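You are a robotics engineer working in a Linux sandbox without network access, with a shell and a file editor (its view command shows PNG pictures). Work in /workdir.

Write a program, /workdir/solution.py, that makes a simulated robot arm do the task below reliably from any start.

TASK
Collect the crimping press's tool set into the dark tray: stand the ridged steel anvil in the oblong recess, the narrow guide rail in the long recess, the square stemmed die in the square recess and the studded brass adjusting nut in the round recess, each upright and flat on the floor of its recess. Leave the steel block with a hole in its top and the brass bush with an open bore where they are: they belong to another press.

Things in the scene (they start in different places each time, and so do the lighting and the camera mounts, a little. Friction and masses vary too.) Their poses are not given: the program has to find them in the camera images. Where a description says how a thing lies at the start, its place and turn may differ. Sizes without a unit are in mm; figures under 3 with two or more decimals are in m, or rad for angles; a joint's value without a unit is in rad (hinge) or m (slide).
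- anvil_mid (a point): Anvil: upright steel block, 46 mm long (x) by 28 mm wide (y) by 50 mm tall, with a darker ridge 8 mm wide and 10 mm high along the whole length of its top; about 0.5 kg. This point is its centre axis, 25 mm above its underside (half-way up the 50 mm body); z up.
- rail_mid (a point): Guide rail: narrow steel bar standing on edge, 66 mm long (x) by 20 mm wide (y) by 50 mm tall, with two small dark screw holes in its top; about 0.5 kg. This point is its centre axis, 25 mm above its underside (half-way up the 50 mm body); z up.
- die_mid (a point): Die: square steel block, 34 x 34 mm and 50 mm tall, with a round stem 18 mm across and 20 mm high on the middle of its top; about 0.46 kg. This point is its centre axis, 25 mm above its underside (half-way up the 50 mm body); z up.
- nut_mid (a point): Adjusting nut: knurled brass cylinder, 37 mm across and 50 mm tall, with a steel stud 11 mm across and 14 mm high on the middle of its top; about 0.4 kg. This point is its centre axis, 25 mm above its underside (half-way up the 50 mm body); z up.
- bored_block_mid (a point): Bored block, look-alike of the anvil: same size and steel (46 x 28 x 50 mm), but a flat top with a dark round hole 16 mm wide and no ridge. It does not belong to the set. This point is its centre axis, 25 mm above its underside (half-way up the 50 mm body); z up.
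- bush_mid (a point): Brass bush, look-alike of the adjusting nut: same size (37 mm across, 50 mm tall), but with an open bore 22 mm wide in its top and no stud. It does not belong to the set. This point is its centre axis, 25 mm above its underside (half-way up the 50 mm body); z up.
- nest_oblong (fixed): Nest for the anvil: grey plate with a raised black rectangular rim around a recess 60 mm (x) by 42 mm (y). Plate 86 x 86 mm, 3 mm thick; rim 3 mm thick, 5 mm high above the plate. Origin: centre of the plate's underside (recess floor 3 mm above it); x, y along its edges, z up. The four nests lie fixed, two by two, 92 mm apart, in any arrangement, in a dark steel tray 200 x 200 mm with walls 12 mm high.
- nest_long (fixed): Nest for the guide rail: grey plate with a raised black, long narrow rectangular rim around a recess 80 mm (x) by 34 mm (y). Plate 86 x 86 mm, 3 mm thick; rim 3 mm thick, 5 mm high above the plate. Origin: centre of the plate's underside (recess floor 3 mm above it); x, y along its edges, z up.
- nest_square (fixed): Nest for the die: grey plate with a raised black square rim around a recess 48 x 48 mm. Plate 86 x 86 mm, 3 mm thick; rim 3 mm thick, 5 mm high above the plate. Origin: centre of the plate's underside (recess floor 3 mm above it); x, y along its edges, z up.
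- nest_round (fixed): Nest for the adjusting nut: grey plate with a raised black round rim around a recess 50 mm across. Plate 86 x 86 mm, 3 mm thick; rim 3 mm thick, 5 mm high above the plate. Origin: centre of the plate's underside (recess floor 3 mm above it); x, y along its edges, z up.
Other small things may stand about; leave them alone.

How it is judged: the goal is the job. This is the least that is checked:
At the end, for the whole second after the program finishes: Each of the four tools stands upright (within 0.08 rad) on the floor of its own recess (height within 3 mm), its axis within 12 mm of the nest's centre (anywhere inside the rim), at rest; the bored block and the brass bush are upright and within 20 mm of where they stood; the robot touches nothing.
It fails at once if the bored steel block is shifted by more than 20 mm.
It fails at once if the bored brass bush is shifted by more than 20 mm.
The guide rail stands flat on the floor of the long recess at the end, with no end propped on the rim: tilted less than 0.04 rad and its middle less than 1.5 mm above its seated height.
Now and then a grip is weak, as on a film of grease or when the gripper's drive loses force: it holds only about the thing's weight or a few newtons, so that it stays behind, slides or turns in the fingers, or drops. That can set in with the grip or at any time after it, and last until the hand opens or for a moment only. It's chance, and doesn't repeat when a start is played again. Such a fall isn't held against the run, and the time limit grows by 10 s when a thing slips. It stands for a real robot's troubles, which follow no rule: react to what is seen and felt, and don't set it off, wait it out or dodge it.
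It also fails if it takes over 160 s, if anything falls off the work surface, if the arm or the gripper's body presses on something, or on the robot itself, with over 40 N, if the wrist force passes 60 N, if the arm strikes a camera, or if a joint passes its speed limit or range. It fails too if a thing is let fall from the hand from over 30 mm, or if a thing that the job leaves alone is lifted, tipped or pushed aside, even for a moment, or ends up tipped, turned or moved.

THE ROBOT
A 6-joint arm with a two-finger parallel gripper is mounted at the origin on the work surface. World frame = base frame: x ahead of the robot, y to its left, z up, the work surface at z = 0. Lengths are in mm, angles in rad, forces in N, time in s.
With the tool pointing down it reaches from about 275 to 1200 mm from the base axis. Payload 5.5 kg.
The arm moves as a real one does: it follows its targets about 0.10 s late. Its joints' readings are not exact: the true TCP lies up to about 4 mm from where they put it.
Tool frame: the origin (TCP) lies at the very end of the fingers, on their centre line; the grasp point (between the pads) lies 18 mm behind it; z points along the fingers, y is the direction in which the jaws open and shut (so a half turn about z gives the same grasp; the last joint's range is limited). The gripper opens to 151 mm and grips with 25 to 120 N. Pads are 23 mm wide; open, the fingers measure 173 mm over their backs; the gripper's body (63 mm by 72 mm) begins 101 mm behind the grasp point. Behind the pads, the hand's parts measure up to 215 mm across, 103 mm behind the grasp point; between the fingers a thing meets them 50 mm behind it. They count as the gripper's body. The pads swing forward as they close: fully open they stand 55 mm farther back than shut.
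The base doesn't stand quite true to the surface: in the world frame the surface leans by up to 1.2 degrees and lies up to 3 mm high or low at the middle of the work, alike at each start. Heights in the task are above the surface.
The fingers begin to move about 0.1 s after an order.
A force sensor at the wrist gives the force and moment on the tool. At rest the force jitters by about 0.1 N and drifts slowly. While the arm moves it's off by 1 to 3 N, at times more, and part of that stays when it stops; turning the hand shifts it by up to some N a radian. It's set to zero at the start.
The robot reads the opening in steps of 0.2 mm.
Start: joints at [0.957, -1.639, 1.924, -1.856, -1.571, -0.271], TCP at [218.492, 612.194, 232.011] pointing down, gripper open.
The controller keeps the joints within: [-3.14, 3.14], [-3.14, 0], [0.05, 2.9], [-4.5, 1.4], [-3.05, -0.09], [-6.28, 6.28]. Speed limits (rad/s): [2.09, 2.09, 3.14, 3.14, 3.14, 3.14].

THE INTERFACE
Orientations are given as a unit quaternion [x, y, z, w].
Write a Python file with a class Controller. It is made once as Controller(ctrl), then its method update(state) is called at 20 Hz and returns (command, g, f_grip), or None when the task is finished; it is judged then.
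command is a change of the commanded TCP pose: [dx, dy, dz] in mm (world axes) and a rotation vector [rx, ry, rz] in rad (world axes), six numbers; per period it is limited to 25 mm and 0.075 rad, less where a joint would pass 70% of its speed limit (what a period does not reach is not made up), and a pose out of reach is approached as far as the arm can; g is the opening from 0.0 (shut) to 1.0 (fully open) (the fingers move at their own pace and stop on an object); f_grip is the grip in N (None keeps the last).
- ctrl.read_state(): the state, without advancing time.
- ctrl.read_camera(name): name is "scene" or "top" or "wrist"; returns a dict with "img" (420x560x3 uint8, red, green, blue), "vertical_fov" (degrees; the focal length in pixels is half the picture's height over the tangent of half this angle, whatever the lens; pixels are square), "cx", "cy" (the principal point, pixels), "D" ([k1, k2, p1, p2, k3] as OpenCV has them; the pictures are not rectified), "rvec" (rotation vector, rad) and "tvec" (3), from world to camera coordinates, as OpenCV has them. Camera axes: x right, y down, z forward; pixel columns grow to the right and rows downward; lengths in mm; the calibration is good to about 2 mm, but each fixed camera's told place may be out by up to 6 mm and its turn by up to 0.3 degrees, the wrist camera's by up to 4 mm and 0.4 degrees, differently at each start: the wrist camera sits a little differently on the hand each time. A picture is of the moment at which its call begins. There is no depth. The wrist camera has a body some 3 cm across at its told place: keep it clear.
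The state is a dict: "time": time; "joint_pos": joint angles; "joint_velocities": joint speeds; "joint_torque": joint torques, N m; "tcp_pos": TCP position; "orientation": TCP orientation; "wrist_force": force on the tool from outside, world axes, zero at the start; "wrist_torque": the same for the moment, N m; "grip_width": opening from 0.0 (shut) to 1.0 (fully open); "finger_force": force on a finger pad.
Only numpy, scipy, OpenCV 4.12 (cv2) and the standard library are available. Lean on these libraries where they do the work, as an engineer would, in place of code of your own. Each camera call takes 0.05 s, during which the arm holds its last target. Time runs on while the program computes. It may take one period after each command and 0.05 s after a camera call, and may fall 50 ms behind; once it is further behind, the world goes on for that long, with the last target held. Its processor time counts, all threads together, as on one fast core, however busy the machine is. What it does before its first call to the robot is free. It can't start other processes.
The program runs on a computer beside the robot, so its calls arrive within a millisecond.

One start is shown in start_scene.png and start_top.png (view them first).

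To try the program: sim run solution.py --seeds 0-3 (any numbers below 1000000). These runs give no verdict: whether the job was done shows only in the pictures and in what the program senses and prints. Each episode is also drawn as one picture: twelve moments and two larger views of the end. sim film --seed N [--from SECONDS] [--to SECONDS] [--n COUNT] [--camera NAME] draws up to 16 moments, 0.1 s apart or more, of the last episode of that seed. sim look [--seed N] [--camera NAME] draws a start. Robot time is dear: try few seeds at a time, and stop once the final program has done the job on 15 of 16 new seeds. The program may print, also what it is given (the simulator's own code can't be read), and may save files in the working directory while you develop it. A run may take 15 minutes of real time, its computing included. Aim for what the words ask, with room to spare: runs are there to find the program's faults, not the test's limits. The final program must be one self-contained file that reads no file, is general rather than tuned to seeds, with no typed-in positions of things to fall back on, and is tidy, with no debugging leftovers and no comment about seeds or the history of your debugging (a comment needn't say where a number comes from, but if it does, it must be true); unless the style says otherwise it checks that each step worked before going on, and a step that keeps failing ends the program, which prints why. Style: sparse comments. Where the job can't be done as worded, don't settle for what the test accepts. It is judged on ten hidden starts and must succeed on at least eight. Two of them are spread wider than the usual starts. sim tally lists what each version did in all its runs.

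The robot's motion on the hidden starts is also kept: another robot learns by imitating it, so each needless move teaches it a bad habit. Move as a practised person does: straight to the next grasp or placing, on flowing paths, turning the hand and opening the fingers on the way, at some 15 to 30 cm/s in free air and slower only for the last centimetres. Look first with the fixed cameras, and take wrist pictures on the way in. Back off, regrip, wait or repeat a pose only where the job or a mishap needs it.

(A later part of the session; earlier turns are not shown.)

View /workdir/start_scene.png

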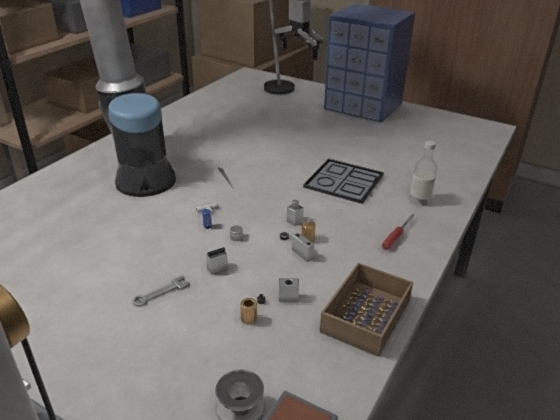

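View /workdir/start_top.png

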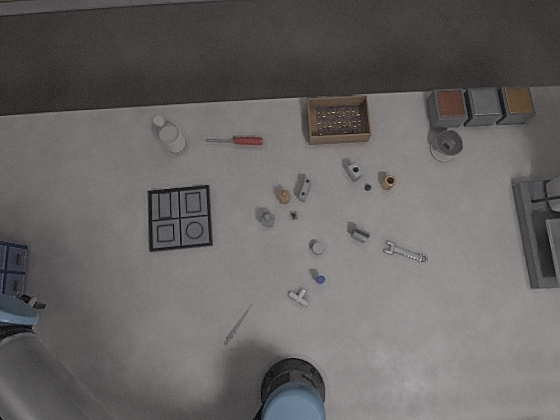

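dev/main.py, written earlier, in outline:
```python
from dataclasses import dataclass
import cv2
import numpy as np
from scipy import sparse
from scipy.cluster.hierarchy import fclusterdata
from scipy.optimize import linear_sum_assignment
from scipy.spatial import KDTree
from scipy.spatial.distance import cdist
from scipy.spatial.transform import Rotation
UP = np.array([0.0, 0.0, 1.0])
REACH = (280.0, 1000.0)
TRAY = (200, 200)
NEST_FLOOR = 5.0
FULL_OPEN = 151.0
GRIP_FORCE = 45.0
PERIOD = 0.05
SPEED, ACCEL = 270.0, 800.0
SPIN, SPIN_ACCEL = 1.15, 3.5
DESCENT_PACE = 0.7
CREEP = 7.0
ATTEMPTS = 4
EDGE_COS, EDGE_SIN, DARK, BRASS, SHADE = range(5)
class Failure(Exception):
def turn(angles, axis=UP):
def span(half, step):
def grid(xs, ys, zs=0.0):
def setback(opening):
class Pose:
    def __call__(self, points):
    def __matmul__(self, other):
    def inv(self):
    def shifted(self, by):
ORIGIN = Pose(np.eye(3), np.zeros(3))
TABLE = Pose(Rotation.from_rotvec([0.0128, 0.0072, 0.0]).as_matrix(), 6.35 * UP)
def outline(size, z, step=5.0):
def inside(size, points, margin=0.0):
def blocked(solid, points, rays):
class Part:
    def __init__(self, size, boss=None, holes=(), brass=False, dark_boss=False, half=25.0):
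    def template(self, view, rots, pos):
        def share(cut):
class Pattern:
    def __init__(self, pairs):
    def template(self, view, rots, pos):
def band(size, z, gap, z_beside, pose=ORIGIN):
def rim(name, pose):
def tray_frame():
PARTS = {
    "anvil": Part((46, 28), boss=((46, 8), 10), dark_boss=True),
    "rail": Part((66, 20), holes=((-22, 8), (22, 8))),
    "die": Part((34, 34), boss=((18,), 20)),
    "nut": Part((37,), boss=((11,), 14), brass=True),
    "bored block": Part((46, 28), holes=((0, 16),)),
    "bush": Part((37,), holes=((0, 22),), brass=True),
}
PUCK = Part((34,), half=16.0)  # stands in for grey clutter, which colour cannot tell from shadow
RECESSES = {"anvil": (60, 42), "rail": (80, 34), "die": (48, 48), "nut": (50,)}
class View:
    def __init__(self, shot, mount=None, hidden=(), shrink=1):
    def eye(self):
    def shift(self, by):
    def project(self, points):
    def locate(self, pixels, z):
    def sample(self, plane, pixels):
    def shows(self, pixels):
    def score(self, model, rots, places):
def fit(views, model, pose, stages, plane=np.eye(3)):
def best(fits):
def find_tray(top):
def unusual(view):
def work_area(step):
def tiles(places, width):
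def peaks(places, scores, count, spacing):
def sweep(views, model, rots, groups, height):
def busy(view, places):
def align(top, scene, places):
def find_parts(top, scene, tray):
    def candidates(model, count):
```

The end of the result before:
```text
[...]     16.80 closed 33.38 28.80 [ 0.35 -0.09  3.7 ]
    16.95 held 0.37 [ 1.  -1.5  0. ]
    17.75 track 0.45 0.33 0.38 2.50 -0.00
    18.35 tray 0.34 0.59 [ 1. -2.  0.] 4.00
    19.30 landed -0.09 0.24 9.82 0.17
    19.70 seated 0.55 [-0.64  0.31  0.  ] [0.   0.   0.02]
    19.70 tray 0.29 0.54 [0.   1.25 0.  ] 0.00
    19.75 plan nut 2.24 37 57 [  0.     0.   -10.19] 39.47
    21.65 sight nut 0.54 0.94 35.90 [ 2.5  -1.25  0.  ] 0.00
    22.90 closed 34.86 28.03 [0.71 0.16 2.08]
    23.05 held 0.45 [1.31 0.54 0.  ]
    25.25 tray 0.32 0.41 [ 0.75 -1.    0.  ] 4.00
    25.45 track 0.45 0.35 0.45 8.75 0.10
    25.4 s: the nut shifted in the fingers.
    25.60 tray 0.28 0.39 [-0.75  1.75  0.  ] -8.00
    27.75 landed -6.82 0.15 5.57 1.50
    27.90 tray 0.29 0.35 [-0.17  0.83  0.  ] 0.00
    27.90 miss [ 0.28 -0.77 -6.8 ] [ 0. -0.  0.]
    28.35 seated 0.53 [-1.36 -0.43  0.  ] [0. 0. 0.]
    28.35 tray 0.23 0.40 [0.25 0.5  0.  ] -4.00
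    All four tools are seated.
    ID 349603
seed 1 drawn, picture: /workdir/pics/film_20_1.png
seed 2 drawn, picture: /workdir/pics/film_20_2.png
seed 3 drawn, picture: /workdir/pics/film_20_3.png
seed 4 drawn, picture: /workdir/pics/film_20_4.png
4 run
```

```bash
cd /workdir; cat > dev/t4.py <<'E'
import sys,pickle,time; sys.path.insert(0,'/workdir/dev')
from main import *
np.set_printoptions(precision=2,suppress=True,linewidth=200)
H=lambda st:TABLE.inv()@Pose(Rotation.from_quat(st['orientation']).as_matrix(),st['tcp_pos'])
rows=[]
for k,n,t0,t1 in ((2,'anvil',5.1,8.9),(2,'nut',25.2,28),(4,'nut',22.9,25.7)):
  d=pickle.load(open(f'/workdir/data/r{k}.pkl','rb'))
  W=[f for f in d['fr'] if f[0]=='wrist']; m=find_mount(W[0][1],H(W[0][2]),151); ims=[]
  for _,sh,st in W:
    if not t0<st['time']<t1: continue
    h=H(st);w=st['grip_width']*151
    v=View(sh,m,hand_outline(h,w,True),1.2)
    im=sh['img'][:,:,::-1].copy()
    cv2.drawContours(im,cv2.findContours(1-v.clear,cv2.RETR_LIST,cv2.CHAIN_APPROX_SIMPLE)[0],-1,(255,0,0),1)
    p=h@Pose(turn(np.pi,[0,1,0]),-9.8*UP);s,p=fit([v],PARTS[n],p,[(4,.25,0,1)],h.rot)
    print(k,n,'%.2f %.2f'%(st['time'],s),h.inv()(p.pos),h.inv()(v.eye),'%.1f %.1f'%(w,st['finger_force']))
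    px,_,wt=PARTS[n].template(v,p.rot[None],p.pos[None,None])[0]
    for u in px[0][wt[0]!=0]: im[int(round(u[1])),int(round(u[0]))]=(0,0,255)
    ims.append(cv2.resize(im[160:340,255:365],None,fx=2.5,fy=2.5))
  rows.append(np.hstack((ims+ims)[:7]))
cv2.imwrite('/workdir/pics/w.png',np.vstack(rows))
E
python3 dev/t4.py
```

View /workdir/pics/w.png

```text
2 anvil 5.16 0.58 [ 0.   -1.12 -9.8 ] [  90.16  -13.74 -223.22] 27.3 27.8
2 anvil 5.56 0.60 [ 0.   -1.13 -9.8 ] [  90.15  -13.73 -223.23] 27.3 27.4
2 anvil 5.96 0.53 [ 0.   -1.13 -9.8 ] [  90.16  -13.71 -223.26] 27.3 27.3
2 anvil 6.36 0.42 [ 0.   -1.13 -9.8 ] [  90.15  -13.73 -223.21] 27.3 27.3
2 anvil 6.66 0.33 [-0.   -1.12 -9.8 ] [  90.16  -13.73 -223.23] 27.3 27.3
2 anvil 6.81 0.32 [-0.   -1.12 -9.8 ] [  90.14  -13.73 -223.2 ] 25.6 76.7
2 anvil 7.01 0.32 [ 0.   -1.12 -9.8 ] [  90.16  -13.74 -223.23] 25.6 76.8
2 anvil 7.21 0.34 [ 0.62 -1.12 -9.8 ] [  90.14  -13.74 -223.24] 25.6 76.8
2 anvil 8.81 0.31 [ 0.   -1.12 -9.8 ] [  90.17  -13.74 -223.25] 25.8 79.1
2 nut 25.26 0.42 [ 0.62 -1.12 -9.8 ] [  90.15  -13.73 -223.23] 34.9 27.5
2 nut 25.66 0.39 [ 0.62 -1.13 -9.8 ] [  90.14  -13.74 -223.24] 34.9 27.6
2 nut 26.06 0.37 [ 0.62 -1.12 -9.8 ] [  90.16  -13.72 -223.2 ] 34.9 27.6
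2 nut 26.21 0.36 [ 0.63 -1.13 -9.8 ] [  90.16  -13.73 -223.2 ] 33.2 75.2
2 nut 26.61 0.35 [ 2.88 -1.63 -9.8 ] [  90.14  -13.73 -223.23] 33.2 75.3
2 nut 27.01 0.34 [ 0.62 -1.12 -9.8 ] [  90.15  -13.73 -223.23] 33.2 75.3
2 nut 27.41 0.33 [ 0.62 -1.12 -9.8 ] [  90.16  -13.72 -223.23] 33.2 75.3
2 nut 27.61 0.31 [ 0.62 -1.12 -9.8 ] [  90.14  -13.73 -223.23] 33.2 75.3
2 nut 27.81 0.33 [ 0.62 -0.63 -9.8 ] [  90.15  -13.74 -223.24] 33.2 75.3
4 nut 22.95 0.45 [ 0.62 -0.62 -9.8 ] [  85.16  -11.76 -223.16] 34.9 28.1
4 nut 23.35 0.46 [ 0.   -0.63 -9.8 ] [  85.18  -11.75 -223.21] 34.9 27.7
4 nut 23.75 0.46 [ 0.   -0.62 -9.8 ] [  85.18  -11.76 -223.23] 34.9 27.7
4 nut 24.15 0.45 [-0.   -0.62 -9.8 ] [  85.18  -11.73 -223.23] 34.9 27.8
4 nut 24.55 0.46 [-0.   -0.62 -9.8 ] [  85.19  -11.75 -223.24] 34.9 27.8
4 nut 24.95 0.46 [ 0.   -0.63 -9.8 ] [  85.17  -11.74 -223.22] 34.9 27.8
4 nut 25.15 0.45 [-0.   -0.63 -9.8 ] [  85.17  -11.74 -223.24] 34.9 27.8
4 nut 25.35 0.38 [ 0.62 -0.62 -9.8 ] [  85.19  -11.73 -223.22] 34.9 27.8
4 nut 25.50 0.47 [ 0.62 -0.62 -9.8 ] [  85.18  -11.74 -223.25] 33.2 75.4
```

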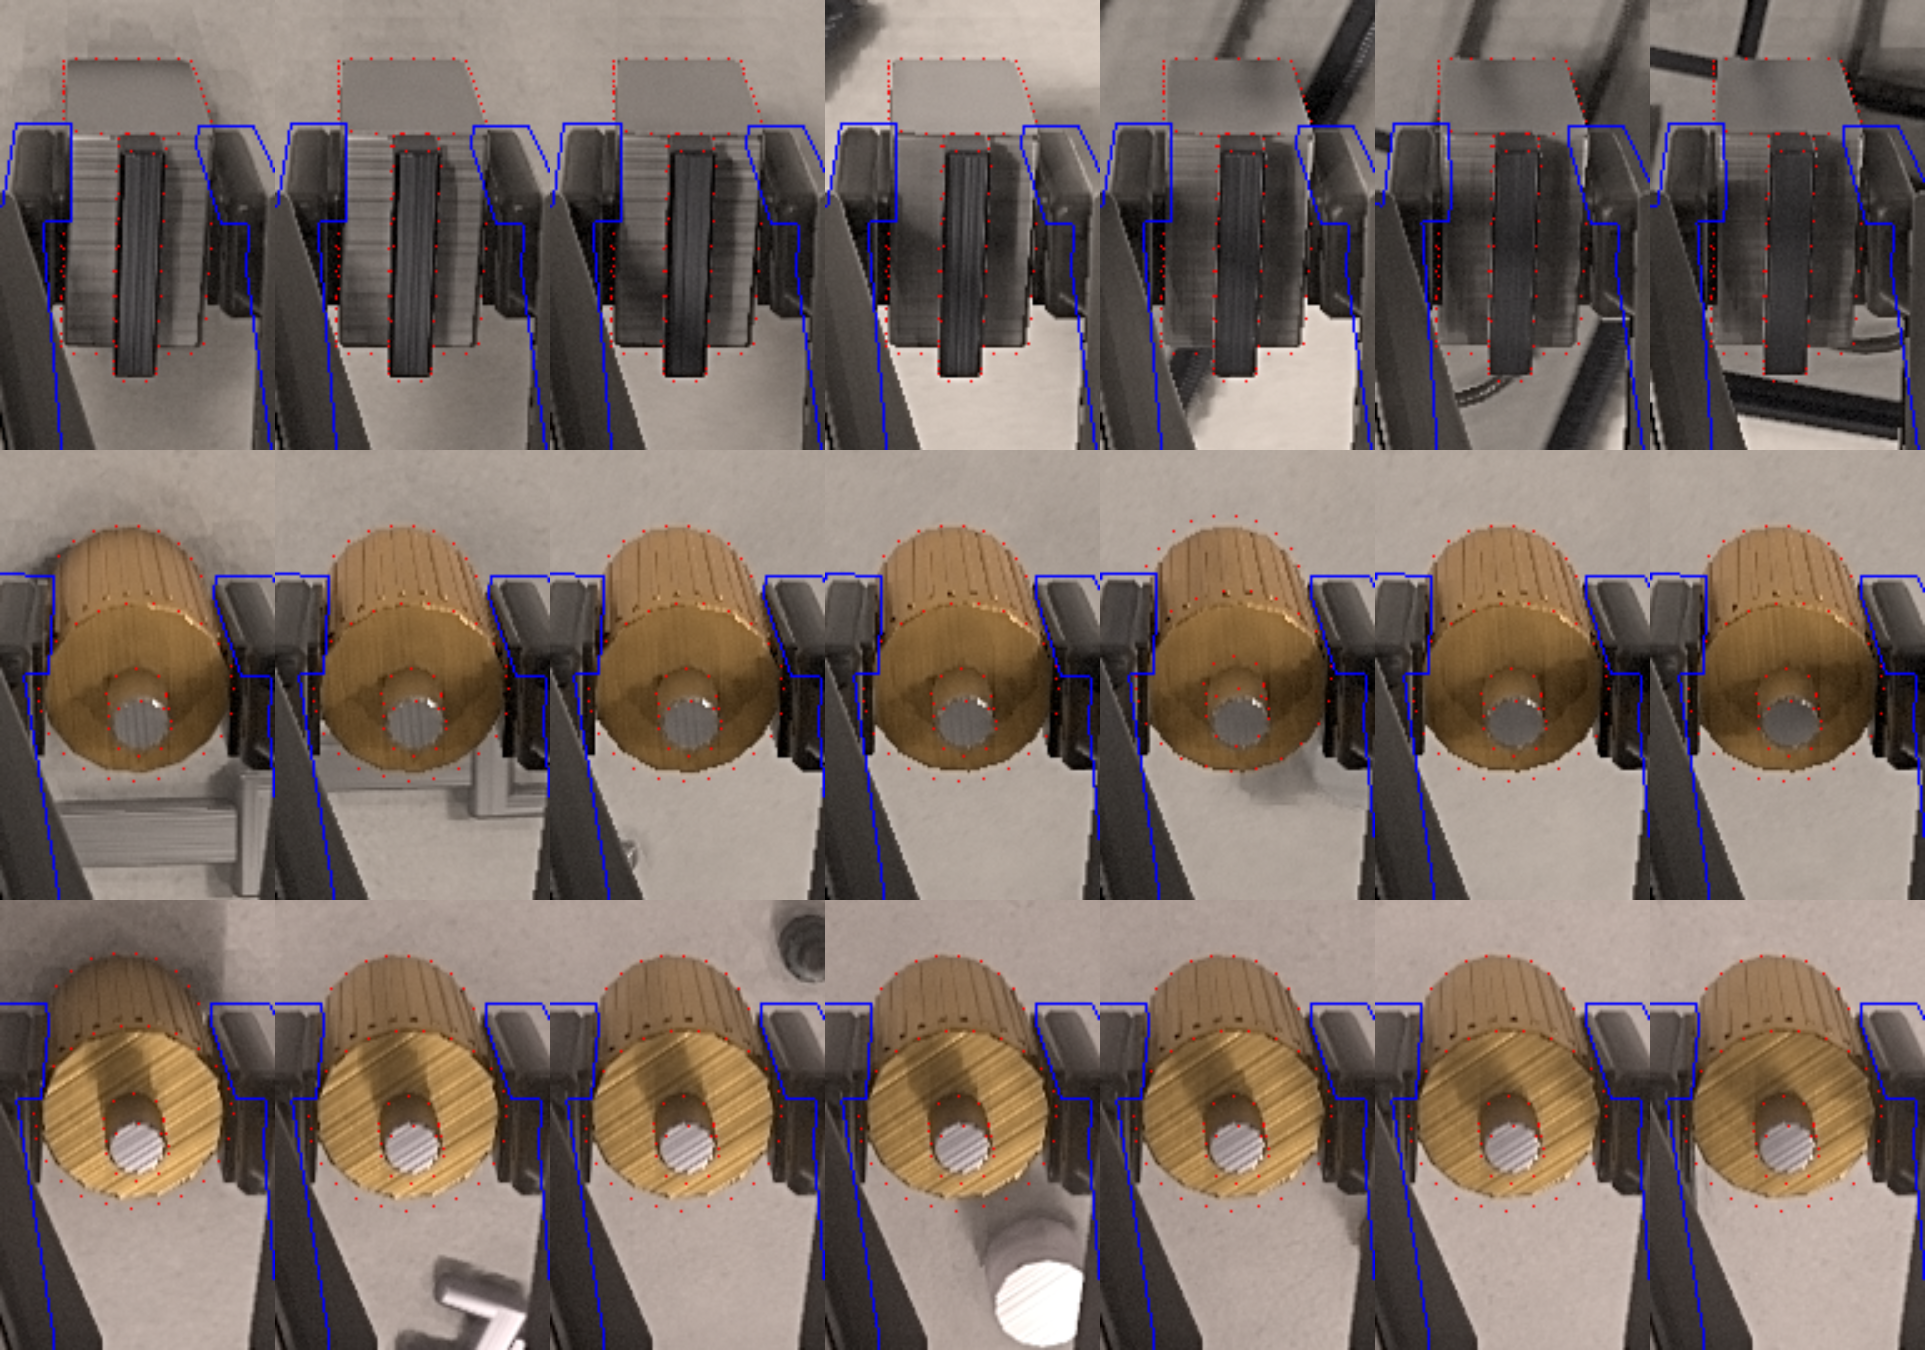

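```bash
cd /workdir; cat > dev/t5.py <<'E'
import sys,pickle,time; sys.path.insert(0,'/workdir/dev')
from main import *
np.set_printoptions(precision=2,suppress=True,linewidth=200)
H=lambda st:TABLE.inv()@Pose(Rotation.from_quat(st['orientation']).as_matrix(),st['tcp_pos'])
PARTS['nut']=Part((36,),boss=((11,),14),brass=True)
for k in (0,1,2,4):
  d=pickle.load(open(f'/workdir/data/r{k}.pkl','rb'))
  W=[f for f in d['fr'] if f[0]=='wrist']; hand=H(W[0][2]); m=find_mount(W[0][1],hand,151)
  view,gap=View(W[0][1],ORIGIN),75.5
  borders = [(grid(span(10, 2), gap), [0, -0.5, 0]),(grid(11.5, gap + np.array([1, 1.5, 2, 6, 7, 8, 9])), [0.5, 0, 0]),(grid(-11.5, gap, -np.arange(1, 7)), [-0.4, -0.4, 0])]
  pads = Pattern([((points - out) * [1, side, 1], (points + out) * [1, side, 1]) for points, out in borders for side in (-1, 1)])
  s,p=best(fit([view],pads,hand@ORIGIN.shifted((z-55)*UP),[(8,.4,.012,.004),(1,.2,.004,.002)],hand.rot) for z in span(5,.5))
  print(k,'pads',s,hand.inv()(p.pos)); done=set()
  for _,sh,st in W:
    h=H(st);w=st['grip_width']*151
    if st['finger_force']<20: continue
    n=min(RECESSES,key=lambda n:abs(PARTS[n].size[-1]-1.2-w))
    if n in done: continue
    done.add(n)
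    v=View(sh,m,hand_outline(h,w,True),1.2)
    s,p=best(fit([v],PARTS[n],h@Pose(turn(np.pi+a,[0,1,0]),(z-9)*UP),[(4,.25,0,1)],h.rot) for z in span(8,.5) for a in span(.06,.02))
    s2,p2=best(fit([v],PARTS[n],h@Pose(turn(np.pi,[0,1,0]),(z-9)*UP),[(4,.25,0,1)],h.rot) for z in span(8,.5))
    print('  ',n,'%.2f'%s,h.inv()(p.pos)[:2],'height %.1f'%p.pos[2],'pitch %.2f'%(h.inv()@p).rot[0,2],'| %.2f'%s2,h.inv()(p2.pos)[:2],'%.1f'%p2.pos[2])
E
OPENBLAS_NUM_THREADS=1 python3 dev/t5.py
```

```text
0 pads 0.5182014107704163 [ -3.3   1.5 -58.5]
   nut 0.63 [-2.38  1.62] height 68.4 pitch -0.02 | 0.62 [-0.62  1.12] 72.9
   die 0.63 [-1.75  1.13] height 71.3 pitch 0.00 | 0.63 [-1.75  1.13] 71.3
   anvil 0.49 [-1.13  1.12] height 73.7 pitch 0.00 | 0.49 [-1.13  1.12] 73.7
   rail 0.58 [0.62 0.63] height 73.4 pitch 0.02 | 0.58 [1.12 0.5 ] 73.9
1 pads 0.564924418926239 [ -2.7  -2.1 -57.5]
   nut 0.56 [-1.75  1.13] height 20.1 pitch -0.02 | 0.55 [-1.12  0.62] 22.6
   die 0.43 [-1.12  0.62] height 21.8 pitch 0.00 | 0.43 [-1.12  0.62] 21.8
   rail 0.63 [-2.37  0.62] height 21.6 pitch 0.02 | 0.63 [-2.37  0.62] 21.1
   anvil 0.41 [-1.12  1.12] height 21.1 pitch 0.00 | 0.41 [-1.12  1.12] 21.1
2 pads 0.4647121727466583 [ -4.3   1.5 -56.5]
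   anvil 0.67 [-1.75 -1.12] height 20.5 pitch -0.02 | 0.67 [-2.38 -1.  ] 20.5
   die 0.49 [-3.47 -0.97] height 19.9 pitch -0.02 | 0.46 [-2.88 -1.  ] 21.4
   rail 0.67 [-2.88 -0.38] height 18.1 pitch 0.04 | 0.64 [-1.12 -1.12] 21.6
   nut 0.58 [-0.62 -1.12] height 20.1 pitch 0.00 | 0.58 [-0.62 -1.12] 20.1
4 pads 0.48953503370285034 [ -0.4   0.4 -53.5]
   anvil 0.67 [-2.38 -0.5 ] height 17.1 pitch -0.02 | 0.64 [-2.88 -0.5 ] 17.1
   rail 0.47 [-2.87 -1.12] height 19.8 pitch 0.00 | 0.47 [-2.87 -1.12] 19.8
   die 0.45 [-1.75 -0.5 ] height 16.4 pitch -0.02 | 0.44 [-0.62 -1.13] 20.4
   nut 0.62 [-2.38 -0.5 ] height 16.7 pitch -0.02 | 0.59 [-3.5 -0.5] 16.2
```

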